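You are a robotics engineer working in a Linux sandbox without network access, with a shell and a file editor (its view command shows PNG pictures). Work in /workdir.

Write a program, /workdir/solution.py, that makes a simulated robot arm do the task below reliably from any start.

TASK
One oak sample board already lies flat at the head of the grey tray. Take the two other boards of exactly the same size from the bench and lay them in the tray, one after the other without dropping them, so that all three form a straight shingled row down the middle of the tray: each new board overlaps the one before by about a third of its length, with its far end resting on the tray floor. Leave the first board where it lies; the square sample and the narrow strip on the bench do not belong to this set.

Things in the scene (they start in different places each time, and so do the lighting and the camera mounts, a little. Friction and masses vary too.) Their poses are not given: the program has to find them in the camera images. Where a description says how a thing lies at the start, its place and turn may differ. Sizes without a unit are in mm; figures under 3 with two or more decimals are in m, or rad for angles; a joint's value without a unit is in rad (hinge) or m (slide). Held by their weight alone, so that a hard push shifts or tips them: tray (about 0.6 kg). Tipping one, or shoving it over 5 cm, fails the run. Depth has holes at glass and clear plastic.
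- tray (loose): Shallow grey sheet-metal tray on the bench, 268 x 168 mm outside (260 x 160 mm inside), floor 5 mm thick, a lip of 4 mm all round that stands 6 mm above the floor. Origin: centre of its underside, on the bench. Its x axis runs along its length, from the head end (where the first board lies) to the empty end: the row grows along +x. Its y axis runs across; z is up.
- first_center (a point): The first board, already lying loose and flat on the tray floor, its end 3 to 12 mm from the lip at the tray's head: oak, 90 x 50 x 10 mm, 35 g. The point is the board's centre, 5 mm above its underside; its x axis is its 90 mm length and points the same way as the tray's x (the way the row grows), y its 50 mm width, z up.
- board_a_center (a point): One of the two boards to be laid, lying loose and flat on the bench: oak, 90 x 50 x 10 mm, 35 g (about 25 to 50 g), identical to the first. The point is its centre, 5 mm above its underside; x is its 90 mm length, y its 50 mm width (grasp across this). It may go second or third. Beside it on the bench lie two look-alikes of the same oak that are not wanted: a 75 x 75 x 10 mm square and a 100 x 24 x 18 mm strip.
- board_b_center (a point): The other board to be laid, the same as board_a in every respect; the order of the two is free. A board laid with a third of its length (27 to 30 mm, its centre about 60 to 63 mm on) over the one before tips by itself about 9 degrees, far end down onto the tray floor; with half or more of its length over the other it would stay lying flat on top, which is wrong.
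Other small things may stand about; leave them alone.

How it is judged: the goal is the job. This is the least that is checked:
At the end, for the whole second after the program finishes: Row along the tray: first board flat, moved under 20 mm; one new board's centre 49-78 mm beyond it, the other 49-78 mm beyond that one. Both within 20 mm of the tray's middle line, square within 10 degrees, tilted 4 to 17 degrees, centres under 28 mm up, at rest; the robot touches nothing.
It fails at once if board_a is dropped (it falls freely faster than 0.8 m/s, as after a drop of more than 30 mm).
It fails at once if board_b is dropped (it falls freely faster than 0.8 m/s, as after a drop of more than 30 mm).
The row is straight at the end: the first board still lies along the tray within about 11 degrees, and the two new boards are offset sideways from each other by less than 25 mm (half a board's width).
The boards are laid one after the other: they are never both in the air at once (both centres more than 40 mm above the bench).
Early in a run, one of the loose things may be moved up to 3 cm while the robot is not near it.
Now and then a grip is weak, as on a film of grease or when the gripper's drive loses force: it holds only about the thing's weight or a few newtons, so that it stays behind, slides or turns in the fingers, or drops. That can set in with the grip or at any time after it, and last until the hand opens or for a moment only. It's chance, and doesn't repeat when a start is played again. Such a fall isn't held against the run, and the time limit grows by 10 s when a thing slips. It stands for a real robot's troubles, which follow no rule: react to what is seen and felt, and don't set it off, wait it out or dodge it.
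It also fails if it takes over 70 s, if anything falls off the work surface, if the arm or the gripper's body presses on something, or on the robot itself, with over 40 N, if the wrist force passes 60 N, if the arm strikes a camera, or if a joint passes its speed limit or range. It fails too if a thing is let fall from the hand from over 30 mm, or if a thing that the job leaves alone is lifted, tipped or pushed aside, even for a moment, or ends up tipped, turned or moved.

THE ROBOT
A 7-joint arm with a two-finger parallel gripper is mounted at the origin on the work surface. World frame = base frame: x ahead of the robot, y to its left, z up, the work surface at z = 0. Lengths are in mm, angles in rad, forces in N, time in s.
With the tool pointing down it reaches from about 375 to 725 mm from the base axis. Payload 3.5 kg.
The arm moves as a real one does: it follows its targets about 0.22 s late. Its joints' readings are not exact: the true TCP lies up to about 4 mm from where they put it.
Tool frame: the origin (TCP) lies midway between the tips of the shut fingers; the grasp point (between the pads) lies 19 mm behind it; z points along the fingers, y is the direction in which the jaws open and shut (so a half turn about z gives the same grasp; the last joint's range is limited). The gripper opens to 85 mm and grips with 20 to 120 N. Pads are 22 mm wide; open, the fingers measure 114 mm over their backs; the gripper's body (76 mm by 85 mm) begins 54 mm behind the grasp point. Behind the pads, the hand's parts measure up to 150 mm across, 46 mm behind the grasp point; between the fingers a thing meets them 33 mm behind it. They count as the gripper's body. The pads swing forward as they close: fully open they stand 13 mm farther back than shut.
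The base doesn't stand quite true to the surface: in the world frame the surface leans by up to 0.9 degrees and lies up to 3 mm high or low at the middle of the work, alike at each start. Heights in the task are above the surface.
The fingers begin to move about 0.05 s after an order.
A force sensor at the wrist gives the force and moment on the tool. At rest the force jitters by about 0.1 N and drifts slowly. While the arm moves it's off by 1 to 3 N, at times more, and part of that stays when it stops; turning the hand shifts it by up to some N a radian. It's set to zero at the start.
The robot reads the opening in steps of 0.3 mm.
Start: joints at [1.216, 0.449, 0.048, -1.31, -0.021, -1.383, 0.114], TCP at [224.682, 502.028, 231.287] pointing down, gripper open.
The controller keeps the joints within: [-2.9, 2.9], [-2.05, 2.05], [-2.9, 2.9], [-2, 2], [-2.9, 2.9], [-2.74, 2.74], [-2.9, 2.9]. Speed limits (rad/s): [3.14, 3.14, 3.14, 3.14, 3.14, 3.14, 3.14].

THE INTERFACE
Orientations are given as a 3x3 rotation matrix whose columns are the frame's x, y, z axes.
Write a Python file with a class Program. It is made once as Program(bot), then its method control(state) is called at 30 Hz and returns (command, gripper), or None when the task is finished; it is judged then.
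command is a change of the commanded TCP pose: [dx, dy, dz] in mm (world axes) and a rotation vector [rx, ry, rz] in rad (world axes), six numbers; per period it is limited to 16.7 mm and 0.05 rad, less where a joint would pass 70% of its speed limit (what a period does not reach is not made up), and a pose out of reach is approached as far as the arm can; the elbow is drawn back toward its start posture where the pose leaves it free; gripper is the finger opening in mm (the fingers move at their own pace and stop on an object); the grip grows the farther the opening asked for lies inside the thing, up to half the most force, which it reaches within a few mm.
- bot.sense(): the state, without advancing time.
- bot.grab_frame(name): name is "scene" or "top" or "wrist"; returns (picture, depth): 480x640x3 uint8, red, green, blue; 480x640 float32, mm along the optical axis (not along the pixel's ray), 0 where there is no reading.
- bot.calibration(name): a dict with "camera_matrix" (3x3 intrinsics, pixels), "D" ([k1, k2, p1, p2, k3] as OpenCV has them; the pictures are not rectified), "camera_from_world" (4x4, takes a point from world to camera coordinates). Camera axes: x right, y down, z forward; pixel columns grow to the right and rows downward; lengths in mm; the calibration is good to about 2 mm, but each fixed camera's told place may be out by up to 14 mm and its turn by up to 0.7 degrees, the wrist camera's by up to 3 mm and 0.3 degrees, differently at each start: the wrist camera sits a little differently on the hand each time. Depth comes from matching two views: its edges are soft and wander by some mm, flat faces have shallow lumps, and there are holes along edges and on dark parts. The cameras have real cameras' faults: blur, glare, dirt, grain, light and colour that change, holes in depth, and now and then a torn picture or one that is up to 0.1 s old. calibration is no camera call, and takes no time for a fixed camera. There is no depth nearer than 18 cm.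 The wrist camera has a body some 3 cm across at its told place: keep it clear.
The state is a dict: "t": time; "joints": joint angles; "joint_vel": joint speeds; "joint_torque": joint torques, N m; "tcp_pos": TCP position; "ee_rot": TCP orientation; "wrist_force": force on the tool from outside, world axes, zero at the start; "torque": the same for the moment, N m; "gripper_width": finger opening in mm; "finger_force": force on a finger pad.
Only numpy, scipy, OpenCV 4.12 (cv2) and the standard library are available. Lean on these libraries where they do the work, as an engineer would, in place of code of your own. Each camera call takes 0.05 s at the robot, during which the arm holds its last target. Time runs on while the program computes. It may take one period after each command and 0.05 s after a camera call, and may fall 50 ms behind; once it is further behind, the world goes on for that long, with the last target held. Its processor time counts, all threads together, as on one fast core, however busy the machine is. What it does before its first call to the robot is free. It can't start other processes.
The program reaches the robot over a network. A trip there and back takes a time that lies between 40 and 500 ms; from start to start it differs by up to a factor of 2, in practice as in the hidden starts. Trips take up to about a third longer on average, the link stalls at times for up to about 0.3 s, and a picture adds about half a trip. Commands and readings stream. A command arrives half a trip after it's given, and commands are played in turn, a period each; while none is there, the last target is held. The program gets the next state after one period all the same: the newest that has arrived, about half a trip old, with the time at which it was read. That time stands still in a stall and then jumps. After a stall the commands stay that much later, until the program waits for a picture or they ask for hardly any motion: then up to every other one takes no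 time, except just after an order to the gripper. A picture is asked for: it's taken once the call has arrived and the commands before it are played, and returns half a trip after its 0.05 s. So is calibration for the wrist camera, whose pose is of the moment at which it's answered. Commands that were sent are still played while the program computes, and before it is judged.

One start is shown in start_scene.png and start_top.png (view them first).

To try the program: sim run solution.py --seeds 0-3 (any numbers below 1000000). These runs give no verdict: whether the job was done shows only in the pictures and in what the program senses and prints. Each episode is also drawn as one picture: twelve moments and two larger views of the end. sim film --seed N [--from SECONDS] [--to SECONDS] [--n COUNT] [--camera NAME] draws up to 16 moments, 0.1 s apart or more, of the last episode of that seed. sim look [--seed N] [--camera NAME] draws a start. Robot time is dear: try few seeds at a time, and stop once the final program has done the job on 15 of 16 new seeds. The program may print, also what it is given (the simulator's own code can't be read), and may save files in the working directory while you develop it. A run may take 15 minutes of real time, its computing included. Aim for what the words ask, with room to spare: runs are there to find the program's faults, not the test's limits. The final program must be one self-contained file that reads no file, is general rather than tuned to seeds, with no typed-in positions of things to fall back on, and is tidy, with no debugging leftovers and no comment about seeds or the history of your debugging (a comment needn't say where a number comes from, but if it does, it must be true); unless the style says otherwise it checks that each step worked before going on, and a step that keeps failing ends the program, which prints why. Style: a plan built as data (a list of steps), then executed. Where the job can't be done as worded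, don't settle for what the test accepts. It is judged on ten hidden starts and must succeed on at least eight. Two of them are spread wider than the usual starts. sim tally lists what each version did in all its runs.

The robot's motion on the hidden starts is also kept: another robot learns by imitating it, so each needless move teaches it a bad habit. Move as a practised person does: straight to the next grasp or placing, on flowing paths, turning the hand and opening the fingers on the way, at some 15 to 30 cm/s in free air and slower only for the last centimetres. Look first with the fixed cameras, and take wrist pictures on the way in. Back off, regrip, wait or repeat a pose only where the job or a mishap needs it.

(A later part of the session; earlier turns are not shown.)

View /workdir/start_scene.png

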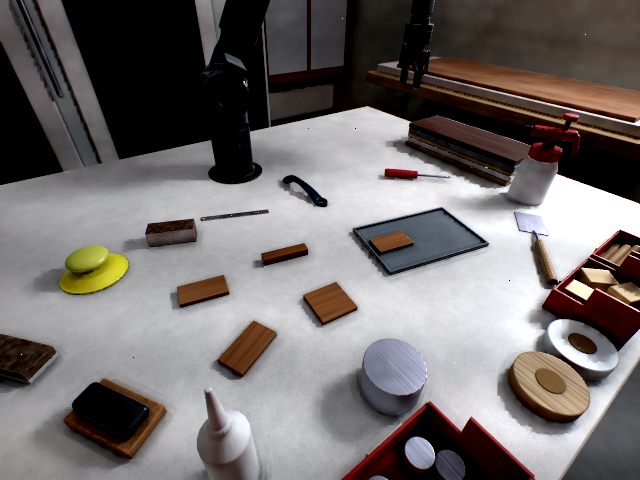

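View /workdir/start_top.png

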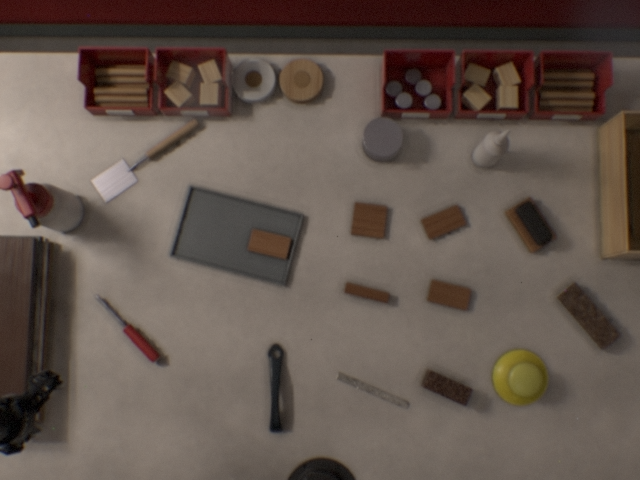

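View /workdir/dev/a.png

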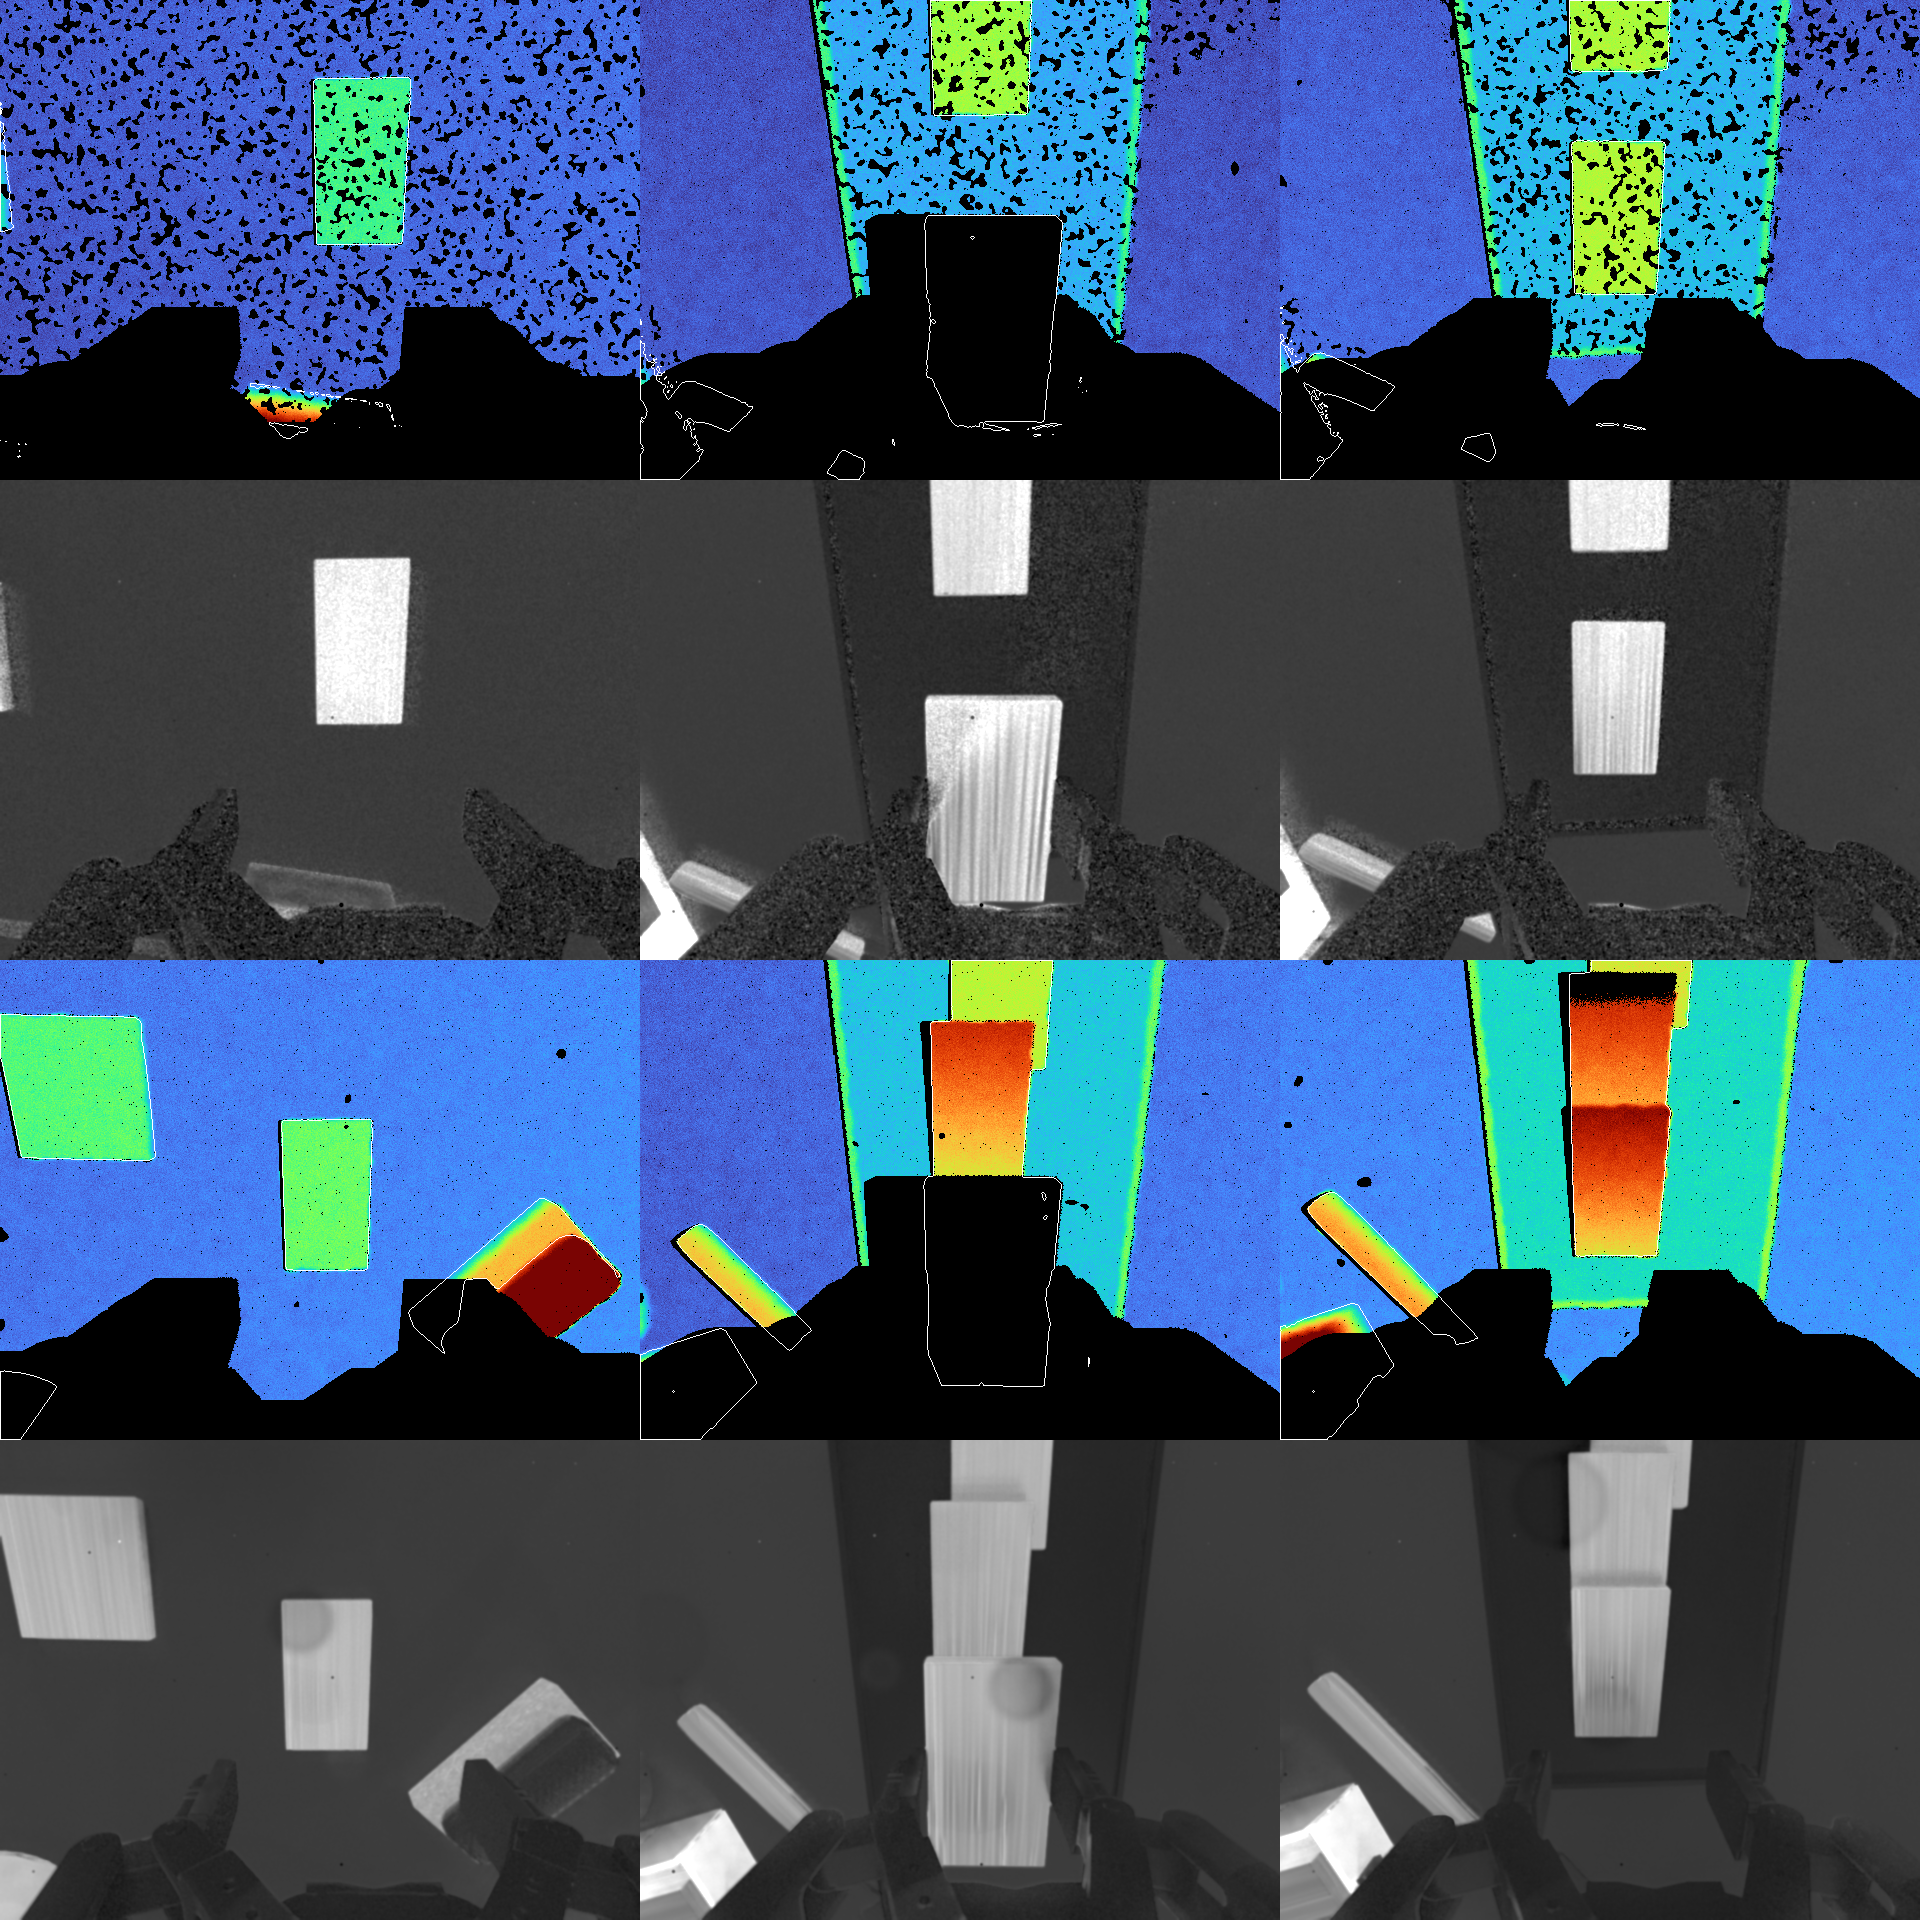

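```bash
cd /workdir; cat > solution.py <<'E'
"""Lay two oak boards in a shingled row after the one that lies in the tray.

A fixed camera gives the rough layout, the wrist camera measures each board on
the way in, and the finger and wrist forces watch over every grip and contact.

Lengths are in mm, angles in rad. A pose is [x, y, z, yaw, tilt_x, tilt_y]: a
turn about the vertical, then a tilt given as a horizontal rotation vector. A
board's pose is that of the centre of its top face. The hand's pose is that of
the TCP, with z pointing up the hand and x toward the wrist camera.
"""
from collections import Counter, namedtuple
from itertools import product

import cv2
import numpy as np
from scipy import ndimage, optimize
from scipy.interpolate import BPoly
from scipy.spatial.transform import Rotation

# The things.
LENGTH, WIDTH, THICKNESS = 90.0, 50.0, 10.0
TRAY_LENGTH, TRAY_WIDTH, TRAY_FLOOR, TRAY_RIM = 268.0, 168.0, 5.0, 11.0
FIRST_FROM_CENTRE = 77.5        # first board's usual distance from the tray's centre
OVERLAP = 29.0
SHINGLE_TILT = np.arcsin(THICKNESS / (LENGTH - OVERLAP))
OAK_REDNESS = 0.12              # least redness of oak, above that of the bench

# The robot.
PERIOD = 1 / 30
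START_TCP = np.array([224.682, 502.028, 231.287])   # the controller's first target
TOOL_FROM_HAND = np.diag([1.0, -1.0, -1.0])
PAD_HALF_WIDTH = 11.0
TIP_SETBACK = ([0, 50, 62, 70, 85], [0, 3.3, 6.1, 8.3, 13])     # by opening
FINGER_THICKNESS = ([0, 12, 35, 55], [9, 14.5, 16, 33])         # by height above the tip
YAW_RANGE = 2.55                # of the hand, either way from the arm's bearing
INNER_REACH = 420.0
OPEN, SHUT = 70.0, 40.0         # finger openings asked for
FIRM_GRIP = 25.0                # N on a pad

# The motion.
SPEED, ACCELERATION, TURN_RATE = 280.0, 650.0, 1.3
LOOK_HEIGHT, SEARCH_HEIGHT = 100.0, 200.0
BOARD_AHEAD, ROW_AHEAD = 20.0, 75.0     # where the thing looked at lies along the hand's x
MAX_FAILURES = 4                # of one step


class StepFailed(Exception):
    """A step did not work; `resume` may name another step to go on from than the usual one."""

    def __init__(self, reason, resume=None):
        super().__init__(reason)
        self.resume = resume


# ---------------------------------------------------------------- geometry

def wrap(angle, period=2 * np.pi):
    return (angle + period / 2) % period - period / 2


def heading(yaw):
    return np.array([np.cos(yaw), np.sin(yaw), 0.0])


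def bearing(point):
    return np.arctan2(point[1], point[0])


def flat_distance(a, b):
    return np.hypot(a[0] - b[0], a[1] - b[1])


def level_pose(point, yaw):
    return np.r_[point, yaw, 0.0, 0.0]


def axes(pose):
    """The rotation matrix of a pose."""
    return (Rotation.from_rotvec([pose[4], pose[5], 0]) * Rotation.from_euler("z", pose[3])).as_matrix()


def make_pose(point, rotation, near_yaw=0.0):
    """The pose of a point and a rotation matrix, with the yaw unwrapped to lie near `near_yaw`."""
    normal = rotation[:, 2]
    tilt = np.cross([0, 0, 1], normal) / np.sinc(np.arccos(np.clip(normal[2], -1, 1)) / np.pi)
    yaw = bearing(Rotation.from_rotvec(-tilt).apply(rotation[:, 0]))
    return np.r_[point, near_yaw + wrap(yaw - near_yaw), tilt[:2]]


def to_local(pose, points):
    return (points - pose[:3]) @ axes(pose)


def to_world(pose, points):
    return pose[:3] + np.asarray(points) @ axes(pose).T


def hand_pose(state, near_yaw=0.0):
    return make_pose(state["tcp_pos"], state["ee_rot"] @ TOOL_FROM_HAND, near_yaw)


def fit_plane(points, band=12.0):
    """The pose of the plane through most of the points; the first guess is level, within `band`."""
    design = np.c_[points[:, :2], np.ones(len(points))]
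    error = np.abs(points[:, 2] - np.percentile(points[:, 2], 50, method="nearest"))
    keep = error <= band
    for _ in range(5):
        slope = np.linalg.lstsq(design[keep], points[keep, 2], rcond=None)[0]
        error = np.abs(points[:, 2] - design @ slope)
        keep = error <= 3.2 * np.median(error[keep])
    normal = np.array([-slope[0], -slope[1], 1.0])
    lean = Rotation.align_vectors([normal], [[0, 0, 1]])[0]
    return make_pose(points[keep].mean(axis=0), lean.as_matrix())


def raised(plane, height):
    return np.r_[to_world(plane, [0, 0, height]), plane[3:]]


def on_plane(plane, point):
    """The point of the plane straight above or below `point`."""
    normal = axes(plane)[:, 2]
    return np.r_[point[:2], plane[2] - (point[:2] - plane[:2]) @ normal[:2] / normal[2]]


def outline(length, width, grow):
    """Points round a rectangle, each side moved outward by `grow`."""
    along, across = np.linspace(-0.45, 0.45, 27) * length, np.linspace(-0.45, 0.45, 15) * width
    return np.array([(x, s * (width / 2 + grow)) for x in along for s in (-1, 1)]
                    + [(s * (length / 2 + grow), y) for y in across for s in (-1, 1)])


def placed(points, spot):
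    """Points in a plane, turned and moved to the spot (x, y, yaw)."""
    c, s = np.cos(spot[2]), np.sin(spot[2])
    return points @ np.array([[c, s], [-s, c]]) + spot[:2]


def maximise(score, start, steps):
    simplex = np.vstack([start, start + np.diag(steps)])
    options = {"initial_simplex": simplex, "maxfev": 90, "xatol": 0.02, "fatol": 1e-3}
    return optimize.minimize(lambda x: -score(x), start, method="Nelder-Mead", options=options).x


# ------------------------------------------------------------------ vision

class View:
    """A picture with its depth, from a camera whose axes and place are known."""

    def __init__(self, frame, calibration, rotation, place):
        self.rgb, self.depth = frame
        self.matrix, self.distortion = calibration["camera_matrix"], np.asarray(calibration["D"], float)
        self.rotation, self.place = rotation, place
        colour = np.log(cv2.GaussianBlur(self.rgb.astype(np.float32), (0, 0), 0.9) + 3)
        self.brightness = colour.mean(axis=2)
        self.redness = colour[..., 0] - (colour[..., 1] + colour[..., 2]) / 2

    def rays(self, pixels):
        flat = cv2.undistortPoints(np.float64(pixels).reshape(-1, 1, 2), self.matrix, self.distortion)
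        return np.c_[flat.reshape(-1, 2), np.ones(len(flat))] @ self.rotation.T

    def project(self, points):
        local = (points - self.place) @ self.rotation
        flat = local[..., :2] / local[..., 2:]
        r2 = np.minimum((flat ** 2).sum(axis=-1, keepdims=True), 1.5)
        k1, k2, _, _, k3 = self.distortion
        return flat * (1 + r2 * (k1 + r2 * (k2 + r2 * k3))) * np.diag(self.matrix)[:2] + self.matrix[:2, 2]

    def in_plane(self, pixels, plane):
        """Where the pixels' rays meet a plane, in the plane's own x and y."""
        origin, rays = to_local(plane, self.place), self.rays(pixels) @ axes(plane)
        return np.float32(origin[:2] - rays[:, :2] * origin[2] / rays[:, 2:])

    def points(self, step, mask=True):
        """World points of every `step`-th pixel that has depth and lies in the mask."""
        rows, columns = np.array(np.nonzero(((self.depth > 0) & mask)[::step, ::step])) * step
        if not len(rows):
            return np.empty((0, 3))
        return self.place + self.rays(np.c_[columns, rows]) * self.depth[rows, columns, None]


class Chart:
    """A view resampled on a square grid in a plane, with the heights seen above that plane."""

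    def __init__(self, view, plane, reach, cell):
        self.plane, self.reach, self.cell = plane, reach, cell
        ticks = np.arange(-reach, reach + cell / 2, cell)
        self.grid = np.dstack(np.meshgrid(ticks, ticks))
        points = plane[:3] + self.grid @ axes(plane)[:, :2].T
        self.pixels = np.float32(view.project(points))
        depth = cv2.remap(view.depth, self.pixels, None, cv2.INTER_NEAREST)
        expected = (points - view.place) @ view.rotation[:, 2]
        self.seen = depth > 0
        self.height = np.where(self.seen, (1 - depth / expected) * to_local(plane, view.place)[2], 0)

    def resample(self, picture):
        return cv2.remap(picture, self.pixels, None, cv2.INTER_LINEAR, borderMode=cv2.BORDER_REPLICATE)

    def read(self, values, points):
        return ndimage.map_coordinates(values, (points[:, ::-1].T + self.reach) / self.cell, order=1)

    def pose(self, spot):
        rotation = axes(self.plane) @ Rotation.from_euler("z", spot[2]).as_matrix()
        return make_pose(to_world(self.plane, [spot[0], spot[1], 0]), rotation)


def within_reach(points):
    return (points[..., 0] > 100) & (np.abs(np.hypot(points[..., 0], points[..., 1]) - 550) < 260)


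def survey_bench(view):
    points = view.points(6)
    points = points[within_reach(points) & (np.abs(points[:, 2]) < 60)]
    if len(points) < 200:
        raise StepFailed("the fixed camera does not see the bench")
    return fit_plane(points)


def survey_tray(view, bench):
    """The tray's pose from above: a low dark rectangle, with oak at its head end."""
    chart = Chart(view, raised(bench, TRAY_RIM), 560, 4.0)
    light = chart.resample(view.brightness)
    dark = np.minimum(cv2.morphologyEx(light, cv2.MORPH_BLACKHAT, np.ones((61, 61), np.uint8)), 0.3)
    dark -= 0.3 * (cv2.medianBlur(np.float32(chart.height), 5) > 18)
    inner, outer = outline(TRAY_LENGTH, TRAY_WIDTH, -3), outline(TRAY_LENGTH, TRAY_WIDTH, 6)
    dark = cv2.GaussianBlur(dark, (0, 0), 0.7)
    allowed = within_reach(chart.plane[:3] + chart.grid @ axes(chart.plane)[:, :2].T)
    half = 42
    padded, size = np.pad(dark, half), len(dark)
    found = []
    for yaw in np.radians(np.arange(0, 180, 4)):
        total = np.zeros_like(dark)
        for band, add in ((inner, np.add), (outer, np.subtract)):
            for u, v in np.rint(placed(band[::3], [0, 0, yaw]) / chart.cell).astype(int) + half:
                add(total, padded[v:v + size, u:u + size], out=total)
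        _, best, _, (u, v) = cv2.minMaxLoc(total, np.uint8(allowed))
        found.append((best, *chart.grid[v, u], yaw))

    def contrast(spot):
        return np.mean(chart.read(dark, placed(inner, spot)) - chart.read(dark, placed(outer, spot)))

    spot = maximise(contrast, np.array(max(found)[1:]), [3, 3, 0.03])
    if contrast(spot) < 0.05:
        raise StepFailed("the tray is not in the top picture")
    red = chart.resample(view.redness)
    head, foot = (chart.read(red, placed(outline(60, 30, 0) + [x, 0], spot)).mean()
                  for x in (-FIRST_FROM_CENTRE, FIRST_FROM_CENTRE))
    if abs(head - foot) < 0.04:
        raise StepFailed("the first board is not seen in the tray")
    return level_pose(chart.pose(spot)[:3] - [0, 0, TRAY_RIM], chart.pose(spot)[3] + np.pi * (foot > head))


def survey_boards(view, bench):
    """(misfit, pose) of the low oak patches of about a board's size, seen from a fixed camera."""
    small = cv2.resize(view.redness, (80, 60), interpolation=cv2.INTER_AREA)
    red = view.redness - cv2.resize(ndimage.median_filter(small, 15), view.redness.shape[::-1])
    top = raised(bench, THICKNESS)
    found = []
    for level in (0.07, 0.1, 0.14, 0.19, 0.25, 0.32, 0.4):
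        mask = cv2.morphologyEx(np.uint8(red > level), cv2.MORPH_OPEN, np.ones((3, 3), np.uint8))
        for contour in cv2.findContours(mask, cv2.RETR_LIST, cv2.CHAIN_APPROX_NONE)[0]:
            if not 300 < cv2.contourArea(contour) < 4000:
                continue
            edge = view.in_plane(contour, top)
            centre, sides, degrees = cv2.minAreaRect(edge)
            point = to_world(top, [*centre, 0])
            misfit = (abs(max(sides) - LENGTH) + 1.5 * abs(min(sides) - WIDTH)
                      + 50 * (1 - cv2.contourArea(edge) / np.prod(sides)))
            if misfit > 26 or not within_reach(point):
                continue
            heights = to_local(bench, view.points(2, cv2.fillPoly(np.zeros_like(mask), [contour], 1) > 0))[:, 2]
            if len(heights) < 10 or np.median(heights) < THICKNESS + 9:
                found.append((misfit, level_pose(point, np.radians(degrees + 90 * (sides[0] < sides[1])))))
    return found


def survey_tall_things(view, bench, hand):
    """Points of what stands high enough to matter in passing, without the robot itself."""
    steady = np.abs(view.depth - cv2.medianBlur(view.depth, 5)) < 15
    points = view.points(2, steady)
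    points[:, 2] = to_local(bench, points)[:, 2]
    apart = np.hypot(*(points[:, :2] - hand[:2]).T) > 200
    return points[within_reach(points) & apart & (points[:, 2] > 70) & (points[:, 2] < 300)]


def camera_shift(view, opening):
    """How far the wrist camera sits from its told place, going by the open fingertips.

    The view is in the hand's frame. Gives no shift if the fingertips are not clearly seen.
    """
    grey = cv2.GaussianBlur(view.rgb.mean(axis=2), (0, 0), 1.0)
    down, right = np.gradient(grey / np.median(grey))
    setback = np.interp(opening, *TIP_SETBACK)
    marks = np.array([[x, s * opening / 2, setback] for s in (1, -1) for x in (1.5, PAD_HALF_WIDTH - 0.7)])

    def edge(profile):
        i = np.clip(np.argmax(profile), 1, len(profile) - 2)
        a, b, c = profile[i - 1:i + 2]
        return i + 0.5 * (a - c) / min(a - 2 * b + c, -1e-9) if b > 0.03 else np.nan

    seen = []
    for (u, v), outward in zip(np.rint(view.project(marks[1::2])).astype(int), (-1, 1)):
        rows = np.arange(v + 14, v + 32)
        columns = np.array([u - 20 + edge(-outward * right[row, u - 20:u + 20]) for row in rows])
        if not np.std(columns) < 2:
            return np.zeros(3)
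        u = int(columns.mean()) + 10 * outward
        tip = v - 15 + edge(-down[v - 15:v + 15, u - 3:u + 4].mean(axis=1))
        seen += [np.polyval(np.polyfit(rows, columns, 1), tip + 22), tip]
    if not abs(seen[1] - seen[3]) < 3:
        return np.zeros(3)

    def misfit(shift):
        return view.project(marks - shift)[[0, 1, 2, 3], [0, 1, 0, 1]] - seen

    shift = optimize.least_squares(misfit, np.zeros(3)).x
    return shift if np.abs(shift).max() < 5 else np.zeros(3)


def oak_redness(view):
    """Redness above that of the grey surfaces in a wrist view."""
    grey = view.redness[::4, ::4][view.depth[::4, ::4] > 0]
    if grey.size < 1000:
        raise StepFailed("the wrist camera gives no depth")
    return view.redness - np.percentile(grey, 40)


def fit_board(view, red, patch):
    """The pose of the board whose top face is this patch of a wrist view; None if it is no board."""
    points = view.points(3, patch)
    if len(points) < 60:
        return None
    plane = fit_plane(points)
    if np.hypot(*plane[4:]) > 0.6:
        return None
    chart = Chart(view, plane, 96, 1.0)

    # Evidence for the face: 1 on it, -1 off it, 0 where something hides it.
    level = np.median(red[patch])
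    colour = np.clip((chart.resample(red) / level - 0.45) * 4, -1, 1)
    evidence = np.where(chart.height < -5, -1, colour)
    hidden = cv2.morphologyEx(np.uint8(~chart.seen), cv2.MORPH_OPEN, np.ones((11, 11), np.uint8)) > 0
    hidden |= (chart.height > 5) | (~chart.seen & (colour > 0) & (chart.resample(np.float32(patch)) < 0.5))
    evidence = cv2.GaussianBlur(np.where(hidden, 0, evidence), (0, 0), 1.0)

    inner, outer = outline(LENGTH, WIDTH, -1.5), outline(LENGTH, WIDTH, 1.5)
    face = np.array(list(product(np.linspace(-42, 42, 22), np.linspace(-22, 22, 9))))

    def score(spot):
        values = chart.read(evidence, placed(np.vstack([inner, outer, face]), spot))
        n = len(inner)
        return values[:n].mean() - values[n:2 * n].mean() + values[2 * n:].mean()

    centre, sides, degrees = cv2.minAreaRect(np.float32(to_local(plane, points)[:, :2]))
    starts = []
    for turn, signs in product((0, 1), product((-1, 1), repeat=2)):
        yaw = np.radians(degrees + 90 * turn)
        slack = (np.roll(sides, turn) + 3 - [LENGTH, WIDTH]) / 2
        starts.append(np.r_[placed(slack * signs, [*centre, yaw]), yaw])
    spot = maximise(score, max(starts, key=score), [1.5, 1.5, 0.03])
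    inside = chart.read(evidence, placed(face, spot))
    around = chart.read(evidence, placed(outline(LENGTH, WIDTH, 5), spot))
    if np.mean(inside < -0.5) > 0.06 or np.mean(inside > 0.3) < 0.4 or np.mean(around > 0.5) > 0.19:
        return None
    return chart.pose(spot)


def measure_boards(view):
    """The poses of all the boards in a wrist view."""
    red = oak_redness(view)
    far, near = cv2.dilate(view.depth, None), cv2.erode(np.where(view.depth > 0, view.depth, 1e4), None, iterations=2)
    wide = np.ones((9, 9), np.uint8)
    has_depth = cv2.morphologyEx(np.uint8(view.depth > 0), cv2.MORPH_CLOSE, wide) > 0
    steps = cv2.medianBlur(np.uint8(far - near > 6), 3) > 0
    smooth = (red > OAK_REDNESS) & (view.depth > 0) & ~steps
    smooth = cv2.morphologyEx(np.uint8(smooth), cv2.MORPH_OPEN, np.ones((2, 2), np.uint8))
    count, labels, stats, _ = cv2.connectedComponentsWithStats(smooth, connectivity=4)
    boards = []
    for i in range(1, count):
        if stats[i, cv2.CC_STAT_AREA] > 1500:
            patch = cv2.morphologyEx(np.uint8(labels == i), cv2.MORPH_CLOSE, wide) > 0
            boards.append(fit_board(view, red, patch & has_depth))
    return [board for board in boards if board is not None]


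def measure_tray(view, tray):
    """The tray's pose with its middle line, turn and floor corrected by a wrist view."""
    chart = Chart(view, raised(tray, TRAY_RIM), 200, 2.0)
    rim = cv2.GaussianBlur(np.float32(chart.seen & (np.abs(chart.height + 0.5) < 3)), (0, 0), 1.0)
    sides = np.array(list(product(np.linspace(-125, 125, 40), (2 - TRAY_WIDTH / 2, TRAY_WIDTH / 2 - 2))))

    def score(line):
        return chart.read(rim, placed(sides, np.r_[0, line])).mean()

    line = max(product(np.arange(-36, 37, 3.0), np.arange(-0.21, 0.22, 0.03)), key=score)
    line = maximise(score, np.array(line), [1, 0.01])
    if score(line) < 0.12:
        raise StepFailed("the tray's rim is not seen")
    found = raised(chart.pose(np.r_[0, line]), -TRAY_RIM)
    points = view.points(4)
    x, y, z = to_local(found, points).T
    floor = points[(np.abs(x) < 115) & (np.abs(y) < 72) & (np.abs(z - TRAY_FLOOR) < 4)]
    if len(floor) < 200:
        raise StepFailed("the tray's floor is not seen")
    base = raised(fit_plane(floor), -TRAY_FLOOR)
    return np.r_[on_plane(base, found), found[3], base[4:]]


def measure_hold(view, hand, hold):
    """The held board's (shift along the hand's x, sag, pitch); `hold` unless it has clearly moved.

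    The board is too near for depth, so it is the oak that has none.
    """
    mask = (oak_redness(view) > 1.5 * OAK_REDNESS) & (view.depth == 0)
    mask = cv2.GaussianBlur(np.float32(mask), (0, 0), 1.2)
    rotation = axes(hand)

    def score(guess):
        shift, sag, pitch = guess
        lean = Rotation.from_euler("y", pitch).as_matrix()
        total = 0.0
        for grow, sign in ((-1.0, 1), (1.0, -1)):
            side = [(x, s * (WIDTH / 2 + grow), 0) for x in np.linspace(0.15, 0.47, 8) * LENGTH for s in (-1, 1)]
            front = [(LENGTH / 2 + grow, y, -THICKNESS) for y in np.linspace(-20, 20, 12)]
            back = [(-LENGTH / 2 - grow, y, 0) for y in np.linspace(-10, 10, 4)]
            points = np.array(side + front + back) @ lean.T + [shift, 0, THICKNESS - sag]
            pixels = view.project(hand[:3] + points @ rotation.T)
            total += sign * ndimage.map_coordinates(mask, pixels[:, ::-1].T, order=1).mean()
        return total

    steps = [1.0, 1.0, 0.03]
    near = maximise(score, hold, steps)
    if score(near) > 0.5 and np.all(np.abs(near - hold) < [3, 2.5, 0.08]):
        return hold
    guesses = product(hold[0] + np.arange(-20, 21, 2.0), (0, 4), np.arange(-0.45, 0.46, 0.15))
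    best = max(near, maximise(score, np.array(max(guesses, key=score)), steps), key=score)
    return best if score(best) > 0.6 and -3 < best[1] < 8 else hold


def choose_grip(view, board):
    """The (opening, shift along the board) that leaves the fingers the most room on both sides."""
    steady = np.abs(view.depth - cv2.medianBlur(view.depth, 3)) < 2
    x, y, z = to_local(board, view.points(2, steady)).T
    other = (np.abs(y) > WIDTH / 2 + 2.5) & (np.abs(y) < 100) & (np.abs(x) < 70) & (z > 3 - THICKNESS)
    x, y, z = x[other], np.abs(y[other]), z[other] + THICKNESS
    options = []
    for opening, shift in product((OPEN, 65, 61, 58, 56), (0, -10, 10, -20, 20, -30, 30)):
        above_tip = z - np.interp(opening, *TIP_SETBACK)
        gaps = np.maximum(y - opening / 2 - np.interp(above_tip, *FINGER_THICKNESS),
                          np.abs(x - shift) - PAD_HALF_WIDTH - 0.25 * above_tip)[above_tip > -1]
        room = min((opening - WIDTH) / 2, np.partition(gaps, 5)[5] if len(gaps) > 5 else np.inf)
        options.append((min(room, 6) + 0.05 * min(room, 10) - 0.12 * abs(shift), room, opening, shift))
    _, room, opening, shift = max(options)
    if room < -1:
        raise StepFailed("there is no room for the fingers beside the board")
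    return opening, shift


# ------------------------------------------------------------------ motion

def plan_path(start, vias, goal, turn, last_speed):
    """Poses, a period apart, along the Bezier curve from `start` past `vias` to `goal`.

    The hand turns between the two fractions `turn` of the curve. `last_speed` holds for the
    last few mm.
    """
    u = np.linspace(0, 1, 300)
    points = BPoly(np.array([start[:3], *vias, goal[:3]])[:, None], [0, 1])(u)
    radius = np.hypot(points[:, 0], points[:, 1])
    points[:, :2] *= np.maximum(1, min(INNER_REACH, radius[0], radius[-1]) / radius)[:, None]
    share = np.clip((u - turn[0]) / (turn[1] - turn[0]), 0, 1)
    share = (share + share * share * (3 - 2 * share)) / 2
    poses = np.c_[points, start[3:] + share[:, None] * (goal[3:] - start[3:])]

    moves = np.diff(poses, axis=0)
    lengths = np.maximum(np.linalg.norm(moves[:, :3], axis=1),
                         np.linalg.norm(moves[:, 3:], axis=1) * SPEED / TURN_RATE) + 1e-6
    done = np.cumsum(lengths) - lengths / 2
    left = lengths.sum() - done
    slow = np.sqrt(last_speed ** 2 + 2 * ACCELERATION * np.maximum(left - 6, 0))
    speeds = np.minimum(np.minimum(SPEED, slow), np.sqrt(2 * ACCELERATION * np.minimum(done, left)))
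    times = np.r_[0, np.cumsum(lengths / speeds)]
    ticks = np.arange(-1, times[-1] / PERIOD + 3) * PERIOD
    poses = np.column_stack([np.interp(ticks, times, column) for column in poses.T])
    return ndimage.uniform_filter1d(poses, 5, axis=0, mode="nearest")


class Arm:
    """Keeps the commanded pose and opening. Its generators yield one command each period."""

    def __init__(self, state):
        self.state = state
        self.target = hand_pose(state)
        if np.linalg.norm(self.target[:3] - START_TCP) < 5:
            self.target = level_pose(START_TCP, self.target[3])
        self.opening = 85.0
        self.last_move = np.zeros(6)

    @property
    def pose(self):
        return hand_pose(self.state, self.target[3])

    def command(self, pose):
        turn = Rotation.from_matrix(axes(pose) @ axes(self.target).T).as_rotvec()
        self.last_move, self.target = pose - self.target, np.array(pose)
        return np.r_[self.last_move[:3], turn]

    def move(self, goal, vias=(), turn=(0.0, 1.0), last_speed=SPEED, stop=lambda: False):
        """Go to the goal; returns False as soon as `stop` holds."""
        if np.allclose(goal, self.target, atol=0.02):
            return True
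        for pose in plan_path(self.target, vias, goal, turn, last_speed):
            if stop():
                return False
            yield self.command(pose)
        return True

    def wait(self, condition, limit):
        """Hold the target until the condition is met; returns whether it was within `limit` s."""
        for _ in range(round(limit / PERIOD)):
            if condition():
                return True
            yield self.command(self.target)
        return condition()

    def brake(self):
        move = self.last_move
        for share in (0.8, 0.6, 0.4, 0.2):
            yield self.command(self.target + share * move)

    def give_way(self, height):
        """Take the target back to `height` above where the hand is."""
        for pose in np.linspace(self.target, self.pose + [0, 0, height, 0, 0, 0], 4)[1:]:
            yield self.command(pose)

    def arrived(self, flat, upright):
        error = self.pose - self.target
        return np.hypot(*error[:2]) < flat and abs(error[2]) < upright and np.abs(error[3:]).max() < 0.03

    def settle(self):
        """Let the arm catch up. If it cannot, the controller has cut the motion short: follow suit."""
        if not (yield from self.wait(lambda: self.arrived(5, 3.5), 1.2)):
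            self.target = self.pose

    def contact_guard(self, newtons):
        """A test for whether the force on the tool has since changed by that much."""
        rest = self.state["wrist_force"]
        return lambda: np.linalg.norm((self.state["wrist_force"] - rest) * [0.5, 0.5, 1]) > newtons


# ---------------------------------------------------------------- the task

Step = namedtuple("Step", "action board on_failure")

# Each step names the action to go back to if it fails.
PLAN = [Step("survey", None, "survey")] + [
    Step(action, board, on_failure)
    for board in ("second", "third")
    for action, on_failure in (("locate", "locate"), ("grasp", "locate"), ("carry", "locate"),
                               ("aim", "aim"), ("lay", "locate"), ("check", "locate"))]


class Program:
    def __init__(self, bot):
        self.bot = bot
        self.arm = Arm(bot.sense())
        self.lens = None        # the wrist camera's calibration
        self.mount = None       # its axes and place in the hand's frame
        self.bench = None       # the bench's plane, by the wrist camera
        self.tray = None        # pose of the centre of the tray's underside
        self.tall = None        # points of the tall things about
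        self.row = []           # poses of the boards that lie in the row
        self.loose = []         # poses of the boards still to lay, the next one first
        self.grip = None        # (opening, shift) chosen for the next board
        self.hold = None        # (shift, sag, pitch) of the board in the hand
        self.place = None       # the hand's pose for laying it
        self.commands = self.execute(PLAN)

    def control(self, state):
        self.arm.state = state
        command = next(self.commands, None)
        return None if command is None else (command, self.arm.opening)

    def execute(self, plan):
        failures = Counter()
        index = 0
        while index < len(plan):
            step = plan[index]
            try:
                yield from getattr(self, step.action)() or ()
                index += 1
            except StepFailed as failure:
                name = f"{step.action} ({step.board} board)" if step.board else step.action
                failures[step] += 1
                if failures[step] >= MAX_FAILURES:
                    print(f"Giving up: {name} keeps failing: {failure}")
                    return
                print(f"{self.arm.state['t']:.1f} s: {name} failed: {failure}")
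                index = [s[:2] for s in plan].index((failure.resume or step.on_failure, step.board))
        print("Done: the three boards lie in a shingled row.")

    # -- pictures

    def fixed_view(self, name):
        calibration = self.bot.calibration(name)
        pose = np.linalg.inv(calibration["camera_from_world"])
        return View(self.bot.grab_frame(name), calibration, pose[:3, :3], pose[:3, 3])

    def calibrate_wrist(self):
        """Find the wrist camera's pose on the hand, which is at rest and open."""
        self.lens = self.bot.calibration("wrist")
        frame = self.bot.grab_frame("wrist")
        state = self.bot.sense()
        camera, hand = np.linalg.inv(self.lens["camera_from_world"]), hand_pose(state)
        rotation, place = axes(hand).T @ camera[:3, :3], to_local(hand, camera[:3, 3])
        self.mount = rotation, place + camera_shift(View(frame, self.lens, rotation, place), state["gripper_width"])

    def wrist_view(self, exact=True):
        """A wrist view and the hand's pose in it; if `exact`, one taken with little rise or fall."""
        for _ in range(3):
            before = self.bot.sense()
            frame = self.bot.grab_frame("wrist")
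            after = self.arm.state = self.bot.sense()
            start, end = (hand_pose(state, self.arm.target[3]) for state in (before, after))
            if not exact or abs(end[2] - start[2]) < 3.5:
                break
        hand = end - (end - start) * 0.05 / max(after["t"] - before["t"], 0.1)
        return View(frame, self.lens, axes(hand) @ self.mount[0], to_world(hand, self.mount[1])), hand

    # -- reasoning

    def match(self, known, boards):
        """The one of the boards that is the known board of the row, or None."""
        same = [board for board in boards if flat_distance(board, known) < 60
                and abs(board[2] - known[2]) < 4.5 and abs(wrap(board[3] - known[3], np.pi)) < 0.4]
        return min(same, key=lambda board: flat_distance(board, known), default=None)

    def next_board(self, view):
        """The board in view that is nearest to where the next one should be and not of the row."""
        boards = measure_boards(view)
        for known in self.row:
            taken = self.match(known, boards)
            boards = [board for board in boards if board is not taken]
        return min(boards, key=lambda board: flat_distance(board, self.loose[0]), default=None)

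    def row_yaw(self):
        """The hand's yaw over the tray: camera first, if the last joint allows."""
        toward = bearing(self.tray)
        yaw = wrap(self.tray[3] - toward)
        return toward + (yaw if abs(yaw) < YAW_RANGE - 0.3 else wrap(yaw, np.pi))

    def grasp_yaw(self, board):
        """Of the hand's yaws across the board, the one with least turning and room for the camera."""
        def cost(yaw):
            camera = board[:3] + self.mount[1][0] * heading(yaw)
            near = np.hypot(*(self.tall[:, :2] - camera[:2]).T) < 70
            return (abs(yaw - self.arm.target[3]) + abs(self.row_yaw() - yaw)
                    + 10 * (np.sum(self.tall[near, 2] > 105) > 3))

        yaws = wrap(board[3], np.pi) + np.pi * np.arange(-2, 3)
        return min(yaws[np.abs(yaws - bearing(board)) < YAW_RANGE], key=cost)

    def look_pose(self, board, yaw, ahead, height=LOOK_HEIGHT):
        point = board[:3] - ahead * heading(yaw)
        return level_pose([point[0], point[1], height], yaw)

    def detour(self, goal):
        """Vias that lift the way to the goal over any tall thing near it."""
        line = np.linspace(self.arm.target[:3], goal[:3], 12)[1:-1]
        apart = np.linalg.norm(self.tall[:, None, :2] - line[:, :2], axis=2)
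        needed = self.tall[:, None, 2] + np.interp(apart, [55, 85, 110, 111], [25, -40, -100, -300])
        lack = np.sort((needed - np.maximum(line[:, 2], LOOK_HEIGHT)).max(axis=1))
        if len(lack) < 5 or lack[-5] <= 0:
            return []
        return [np.r_[point[:2], max(point[2], LOOK_HEIGHT) + 1.6 * lack[-5]] for point in line[[0, 4, -1]]]

    def next_place(self):
        """The pose for the next board: on the far edge of the last one, and down to the floor."""
        last = self.row[-1].copy()
        last[3] = self.tray[3] + wrap(last[3] - self.tray[3], np.pi)
        x, _, z = to_local(self.tray, to_world(last, [LENGTH / 2, 0, 0]))
        y = np.clip(to_local(self.tray, self.row[0][:3])[1], -8, 8)
        rotation = axes(self.tray) @ Rotation.from_euler("y", SHINGLE_TILT).as_matrix()
        centre = to_world(self.tray, [x, y, z]) + rotation @ [LENGTH / 2 - OVERLAP, 0, THICKNESS]
        return make_pose(centre, rotation)

    def fault(self, board):
        """What keeps this board from being the next of the row, or None."""
        wanted = self.next_place()
        along, across, _ = to_local(wanted, board[:3])
        turn = np.degrees(wrap(board[3] - wanted[3], np.pi))
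        tilt = np.degrees(np.hypot(*(board[4:] - wanted[4:])))
        if abs(along) < 7 and abs(across) < 8 and abs(turn) < 5 and tilt < 3.5:
            return None
        return f"it is off by {along:.0f} mm along, {across:.0f} mm across, {turn:.0f} deg turn, {tilt:.0f} deg tilt"

    def board_lost(self):
        return self.arm.state["gripper_width"] < WIDTH - 6

    def after_slip(self):
        """Stop, and note where the board should have come down."""
        self.loose[0] = level_pose(self.arm.pose[:3] + 2 * self.arm.last_move[:3], self.arm.pose[3])
        yield from self.arm.brake()
        self.arm.opening = OPEN

    # -- steps

    def survey(self):
        """Find the tray, the two boards and the tall things with the fixed cameras."""
        view = self.fixed_view("top")
        bench = survey_bench(view)
        self.tray = survey_tray(view, bench)
        self.tall = survey_tall_things(view, bench, self.arm.target)
        first = level_pose(to_world(self.tray, [-FIRST_FROM_CENTRE, 0, 0]), self.tray[3])
        boards = []
        for camera in ("top", "scene"):
            if camera != "top":
                view = self.fixed_view(camera)
                bench = survey_bench(view)
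            for _, board in sorted(survey_boards(view, bench), key=lambda found: found[0]):
                if all(flat_distance(board, other) > 50 for other in [first, *boards]):
                    boards.append(board)
            if len(boards) >= 2:
                break
        else:
            raise StepFailed(f"{len(boards)} of the two boards seen on the bench")
        self.row = [first]
        self.loose = sorted(boards[:2], key=lambda b: flat_distance(b, self.arm.target) - flat_distance(b, first))
        self.calibrate_wrist()

    def locate(self):
        """Go over the next board and measure it; look from higher up if it is not there."""
        arm = self.arm
        arm.opening = OPEN
        height = LOOK_HEIGHT
        for _ in range(4):
            goal = self.look_pose(self.loose[0], self.grasp_yaw(self.loose[0]), BOARD_AHEAD, height)
            if flat_distance(goal, arm.target) > 15 or abs(goal[2] - arm.target[2]) > 15 \
                    or abs(goal[3] - arm.target[3]) > 0.5:
                rise = [np.r_[arm.target[:2], height]] * 2 if arm.target[2] < 60 else []
                yield from arm.move(goal, rise + self.detour(goal), turn=(0.3 if rise else 0.0, 0.95))
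            yield from arm.settle()
            view, hand = self.wrist_view()
            if self.bench is None:
                self.set_bench(view)
            board = self.next_board(view)
            if board is None:
                view, hand = self.wrist_view()
                board = self.next_board(view)
            if board is None:
                if height == SEARCH_HEIGHT:
                    break
                height = SEARCH_HEIGHT
                continue
            self.loose[0] = board
            if height == LOOK_HEIGHT and flat_distance(board, hand) < 75:
                self.grip = choose_grip(view, board)
                return
            height = LOOK_HEIGHT
        raise StepFailed("no loose board is seen")

    def set_bench(self, view):
        points = view.points(6)
        if len(points) < 200:
            raise StepFailed("the wrist camera gives no depth")
        self.bench = fit_plane(points)
        self.row[0][:3] = on_plane(raised(self.bench, TRAY_FLOOR + THICKNESS), self.row[0])

    def grasp(self):
        """Come down on the board and shut the fingers across it."""
        arm = self.arm
        board = self.loose[0]
        arm.opening, shift = self.grip
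        goal = np.r_[to_world(board, [shift, 0, -THICKNESS]), self.grasp_yaw(board), board[4:]]
        self.hold = np.array([to_local(goal, board[:3])[0], 0.0, 0.0])
        touching = arm.contact_guard(7)
        above = to_world(goal, [0, 0, np.clip(0.6 * (arm.target[2] - goal[2]), 0, 60)])
        if (yield from arm.move(goal, [above, above], (0.0, 0.6), last_speed=50, stop=touching)):
            yield from arm.wait(lambda: touching() or arm.arrived(3, 1.8), 1.0)
        if touching() or not arm.arrived(4, 3):
            yield from arm.give_way(4)
            raise StepFailed("the fingers did not get down beside the board")
        arm.opening = SHUT
        firm = yield from arm.wait(lambda: arm.state["finger_force"] > FIRM_GRIP, 0.9)
        width = arm.state["gripper_width"]
        if not firm or abs(width - WIDTH) > 5:
            yield from self.let_go(self.grip[0])
            raise StepFailed(f"no firm grip, at an opening of {width:.0f} mm",
                             resume="grasp" if abs(width - WIDTH) < 3 else None)

    def let_go(self, opening):
        self.arm.opening = opening
        return (yield from self.arm.wait(lambda: self.arm.state["gripper_width"] > WIDTH + 4, 1.5))

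    def carry(self):
        """Lift the board and take it to where the end of the row is in view."""
        arm = self.arm
        start = arm.target
        goal = self.look_pose(self.row[-1], self.row_yaw(), ROW_AHEAD)

        def weak_on_bench():
            return arm.state["finger_force"] < FIRM_GRIP / 2 and arm.pose[2] < start[2] + 2

        vias = [np.r_[start[:2], LOOK_HEIGHT]] * 2 + self.detour(goal)
        if (yield from arm.move(goal, vias, (0.25, 0.97), stop=lambda: self.board_lost() or weak_on_bench())):
            yield from arm.settle()
        if self.board_lost():
            yield from self.after_slip()
            raise StepFailed("the board slipped out of the fingers")
        if weak_on_bench():
            yield from self.let_go(self.grip[0])
            raise StepFailed("the grip went weak", resume="grasp" if arm.target[2] < start[2] + 15 else None)

    def aim(self):
        """Measure the end of the row, the tray and the board in the hand; work out where to lay it."""
        arm = self.arm
        view, hand = self.wrist_view()
        last = self.match(self.row[-1], measure_boards(view))
        if last is None:
            if arm.target[2] < SEARCH_HEIGHT - 60:
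                yield from arm.move(arm.target + [0, 0, 25, 0, 0, 0])
                yield from arm.settle()
            raise StepFailed("the last board of the row is not seen")
        if len(self.row) == 1:
            self.tray[:3] = last[:3] + FIRST_FROM_CENTRE * heading(self.tray[3]) - [0, 0, TRAY_FLOOR + THICKNESS]
        self.tray = measure_tray(view, self.tray)
        self.row[-1] = last
        shift, sag, pitch = self.hold = measure_hold(view, hand, self.hold)
        board = self.next_place()
        board[3] = hand[3] + wrap(board[3] - hand[3], np.pi)
        rotation = axes(board) @ Rotation.from_euler("y", -pitch).as_matrix()
        self.place = make_pose(board[:3] - rotation @ [shift, 0, THICKNESS - sag], rotation, hand[3])

    def lay(self):
        """Tilt the board, set it down on the row and let go."""
        arm = self.arm
        touching = arm.contact_guard(4.5)

        def stop():
            return self.board_lost() or (touching() and arm.pose[2] < self.place[2] + 20)

        above = self.place[:3] + [0, 0, 55]
        if (yield from arm.move(self.place, [above, above], (0.0, 0.75), last_speed=25, stop=stop)):
            yield from arm.wait(lambda: stop() or arm.arrived(3, 0.9), 0.8)
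        if self.board_lost():
            yield from self.after_slip()
            raise StepFailed("the board slipped out of the fingers")
        self.loose[0] = self.next_place()
        arm.opening = OPEN
        if touching():
            yield from arm.give_way(0)
        if not (yield from self.let_go(OPEN)):
            raise StepFailed("the fingers do not open", resume="lay")

    def check(self):
        """Rise off the board and see that it lies as it should."""
        arm = self.arm
        goal = self.look_pose(self.loose[0], arm.target[3], 2 * BOARD_AHEAD)
        yield from arm.move(goal, [arm.target[:3] + [0, 0, 45]], (0.2, 1.0))
        for _ in range(2):
            board = self.next_board(self.wrist_view(exact=False)[0])
            fault = "it is not seen" if board is None else self.fault(board)
            if fault is None:
                self.row.append(board)
                self.loose.pop(0)
                return
            yield from arm.settle()
        raise StepFailed(f"the board does not lie right: {fault}")
E
cat > dev/off.py <<'E'
import pickle,glob,sys,time
sys.path.insert(0,'.')
from solution import *
np.set_printoptions(suppress=True,precision=3,linewidth=170)
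def fv(fr,c):
    T=np.linalg.inv(c['camera_from_world']);return View(fr,c,T[:3,:3],T[:3,3])
def mount(fr,c,st):
    T=np.linalg.inv(c['camera_from_world']);h=hand_pose(st)
    R,p=axes(h).T@T[:3,:3],to_local(h,T[:3,3]);s=camera_shift(View(fr,c,R,p),st['gripper_width']);print('shift',s);return R,p+s
for f in sorted(glob.glob('dev/p_*.pkl')):
    d=pickle.load(open(f,'rb'));t=time.time()
    v=fv(d['top'],d['top_c']);b=survey_bench(v);tr=survey_tray(v,b);t1=time.time();bs=survey_boards(v,b);ta=survey_tall_things(v,b,START_TCP)
    print(f,t1-t,time.time()-t1,tr,len(ta))
    for n in('top','scene'):
        v=fv(d[n],d[n+'_c']);seen=[]
        for m,p in sorted(survey_boards(v,survey_bench(v)),key=lambda x:x[0]):
            if all(flat_distance(p,q)>40 for q in seen):seen.append(p);print('  ',n,round(m,1),p[:4],to_local(tr,p[:3])[:2])
    mount(d['wrist'],d['wrist_c'],d['st'])
for f in sorted(glob.glob('dev/e1_*.pkl')):
    log,pics=pickle.load(open(f,'rb'))
    v=fv(*pics[0][1:3]);tr=survey_tray(v,survey_bench(v))
    R,p=mount(pics[1][1],pics[1][2],pics[1][4])
    for tag,fr,c,a,b,e in pics[2:]:
        if tag not in('look','row','rise','moving'):continue
        h=hand_pose(b);t=time.time();v=View(fr,c,axes(h)@R,to_world(h,p));bs=measure_boards(v)
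        print(tag,round(time.time()-t,3),np.array(bs))
        t=time.time()
        if tag=='look':print('   grip',[choose_grip(v,b) for b in bs],time.time()-t)
        if tag=='row':
            tr[2]=2 if tr[2]>5 else -1 if tr[2]<-5 else tr[2];tr=measure_tray(v,tr);print('   tray',tr,time.time()-t);t=time.time()
            print('   hold',measure_hold(v,h,np.zeros(3)),time.time()-t,measure_hold(v,h,np.array([12,0,.2])),time.time()-t)
E
python3 dev/off.py
```

```text
dev/p_0_543.pkl 0.09124755859375 0.05599164962768555 [634.48  163.917  -3.517   1.89    0.      0.   ] 432
   top 6.7 [527.547  -3.191   6.49    2.018] [-125.121  153.963]
   top 7.5 [ 646.167 -172.821    6.336    2.963] [-323.402   94.551]
   top 9.5 [656.793  87.127   6.435   1.878] [-79.913   2.905]
   scene 12.6 [548.492 -30.712   8.337   2.022] [-157.823  142.71 ]
   scene 12.8 [ 666.653 -198.846    9.404    2.95 ] [-354.54    83.266]
   scene 15.0 [671.361  66.137   8.311   1.883] [-104.414   -4.342]
shift [ 1.777 -2.117 -1.099]
dev/p_1_785.pkl 0.07875823974609375 0.05531716346740723 [639.804 139.083   9.183   1.285   0.      0.   ] 212
   top 5.1 [ 561.119 -357.326   22.352    1.135] [-498.468  -64.359]
   top 5.8 [ 693.529 -103.531   21.41     1.12 ] [-217.65  -119.902]
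   top 9.5 [619.943  79.015  19.491   1.263] [-63.23    2.133]
   scene 17.5 [ 549.939 -356.405    8.412    1.136] [-500.734  -53.372]
   scene 18.6 [ 681.758 -103.724    8.783    1.121] [-221.151 -108.662]
shift [ 2.953  0.336 -0.36 ]
dev/p_2_37.pkl 0.07074379920959473 0.054913997650146484 [589.903 165.11    0.171   1.21    0.      0.   ] 127
   top 5.5 [637.931 -98.773  12.203   0.844] [-229.972 -138.036]
   top 5.9 [ 442.087 -276.204   13.96     1.092] [-465.086  -17.382]
   top 14.1 [561.685 111.399  10.65    1.236] [-60.212   7.455]
   scene 10.6 [ 631.651 -106.517   25.281    0.875] [-239.433 -134.892]
   scene 14.9 [ 437.825 -283.367   27.043    1.113] [-473.293  -15.921]
shift [ 2.165  0.832 -1.538]
dev/p_3_832.pkl 0.07732033729553223 0.06026577949523926 [584.533 100.04    9.516   1.627   0.      0.   ] 489
   top 4.0 [ 587.525 -111.133   23.353    0.019] [-211.008    8.867]
   top 6.0 [ 547.264 -214.135   25.218    0.536] [-311.588   54.846]
   top 6.4 [589.877  32.642  20.741   1.593] [-67.592  -1.552]
   scene 10.5 [586.653  48.264   1.378   1.608] [-51.813   0.79 ]
   scene 11.9 [ 589.106 -101.375    3.44     0.005] [-201.354    6.741]
   scene 12.8 [ 549.746 -203.945    4.711    0.533] [-301.553   51.796]
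   scene 20.2 [ 416.673 -251.96     4.904    1.24 ] [-342.023  187.355]
shift [ 0.389 -0.027 -1.913]
dev/p_4_396.pkl 0.07268285751342773 0.0592043399810791 [565.613 140.818 -17.556   1.267   0.      0.   ] 463
   top 5.9 [ 509.456 -330.854   -3.002    1.234] [-466.858  -87.588]
   top 7.4 [ 616.128 -185.691   -4.526    0.088] [-296.422 -145.923]
   top 8.7 [547.102  80.655  -6.96    1.253] [-62.945  -0.345]
   scene 11.1 [ 623.507 -188.186   21.31     0.094] [-296.594 -153.711]
   scene 13.5 [545.88   81.42   19.222   1.258] [-62.581   1.05 ]
   scene 17.5 [ 519.726 -334.635   23.242    1.239] [-467.391  -98.519]
shift [ 0.018 -0.068  1.668]
dev/p_5_490.pkl 0.07412314414978027 0.05291628837585449 [594.321 213.106 -15.284   1.391   0.      0.   ] 223
   top 6.1 [499.221   3.615  -3.278   2.765] [-223.116   56.122]
   top 6.7 [585.819 129.102  -4.467   1.375] [-84.171  -6.651]
   top 7.5 [ 384.485 -317.237   -0.192    2.929] [-559.309  111.658]
   scene 12.6 [ 394.434 -324.316   15.736    2.935] [-564.496  100.604]
   scene 13.6 [503.735  -3.157  10.401   2.779] [-228.972   50.47 ]
   scene 25.6 [584.272 130.124   8.031   1.397] [-83.442  -4.946]
shift [-1.422  0.646  0.793]
shift [-1.456  0.642  0.778]
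moving 0.046 [[590.25  125.706  14.881   1.388  -0.012  -0.006]
 [506.745   1.341  11.06    2.784  -0.013  -0.007]]
look 0.046 [[587.587 129.43   16.127   1.395  -0.011  -0.009]
 [505.104   4.056  12.277   2.794  -0.011  -0.006]]
   grip [(70.0, 0), (70.0, 0)] 0.015377998352050781
row 0.026 [[587.907 132.079  15.772   1.394  -0.009  -0.007]]
   tray [599.303 212.201   0.267   1.416  -0.008  -0.006] 0.018189191818237305
   hold [0. 0. 0.] 0.07123303413391113 [12.   0.   0.2] 0.14148473739624023
rise 0.027 [[588.864 133.094  15.544   1.394  -0.007  -0.008]]
moving 0.043 [[ 406.153 -343.565   15.737    2.908   -0.014   -0.003]]
look 0.029 [[ 411.665 -334.04    15.746    2.946   -0.014   -0.004]]
   grip [(70.0, 0)] 0.008433103561401367
row 0.03 [[588.946 129.213  15.086   1.391  -0.008  -0.007]]
   tray [600.04  212.085  -0.39    1.429  -0.009  -0.005] 0.020390748977661133
   hold [0. 0. 0.] 0.011361360549926758 [-2.559  0.5    0.037] 0.07440972328186035
rise 0.036 [[612.491 252.662  14.711   1.37   -0.009  -0.005]]
shift [ 2.946  0.331 -0.337]
moving 0.043 [[698.803 -80.441  13.317   1.127  -0.011  -0.005]]
look 0.056 [[694.944 -77.365  13.718   1.129  -0.011  -0.005]]
   grip [(70.0, 0)] 0.007983922958374023
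row 0.021 [[610.76   79.074  17.668   1.26   -0.009  -0.007]]
   tray [632.115 141.341   2.448   1.285  -0.01   -0.008] 0.019534826278686523
   hold [0. 0. 0.] 0.013714075088500977 [2.115 2.036 0.002] 0.08105063438415527
rise 0.032 [[641.492 142.658  23.894   1.254  -0.151   0.037]
 [612.334  82.144  17.578   1.252  -0.01   -0.004]]
moving 0.045 [[ 552.376 -369.157   16.911    1.14    -0.014   -0.009]]
look 0.044 [[ 553.722 -361.227   17.204    1.146   -0.016   -0.008]]
   grip [(70.0, 0)] 0.008558273315429688
row 0.041 [[623.16  111.232  15.677   1.235  -0.01   -0.003]
 [640.813 136.333  21.915   1.258  -0.151   0.05 ]]
   tray [632.582 141.204   0.513   1.278  -0.011   0.001] 0.020027875900268555
   hold [1.113 2.969 0.012] 0.06059384346008301 [1.113 2.969 0.012] 0.12401461601257324
rise 0.045 [[644.778 150.993  25.686   1.276  -0.054   0.01 ]]
```

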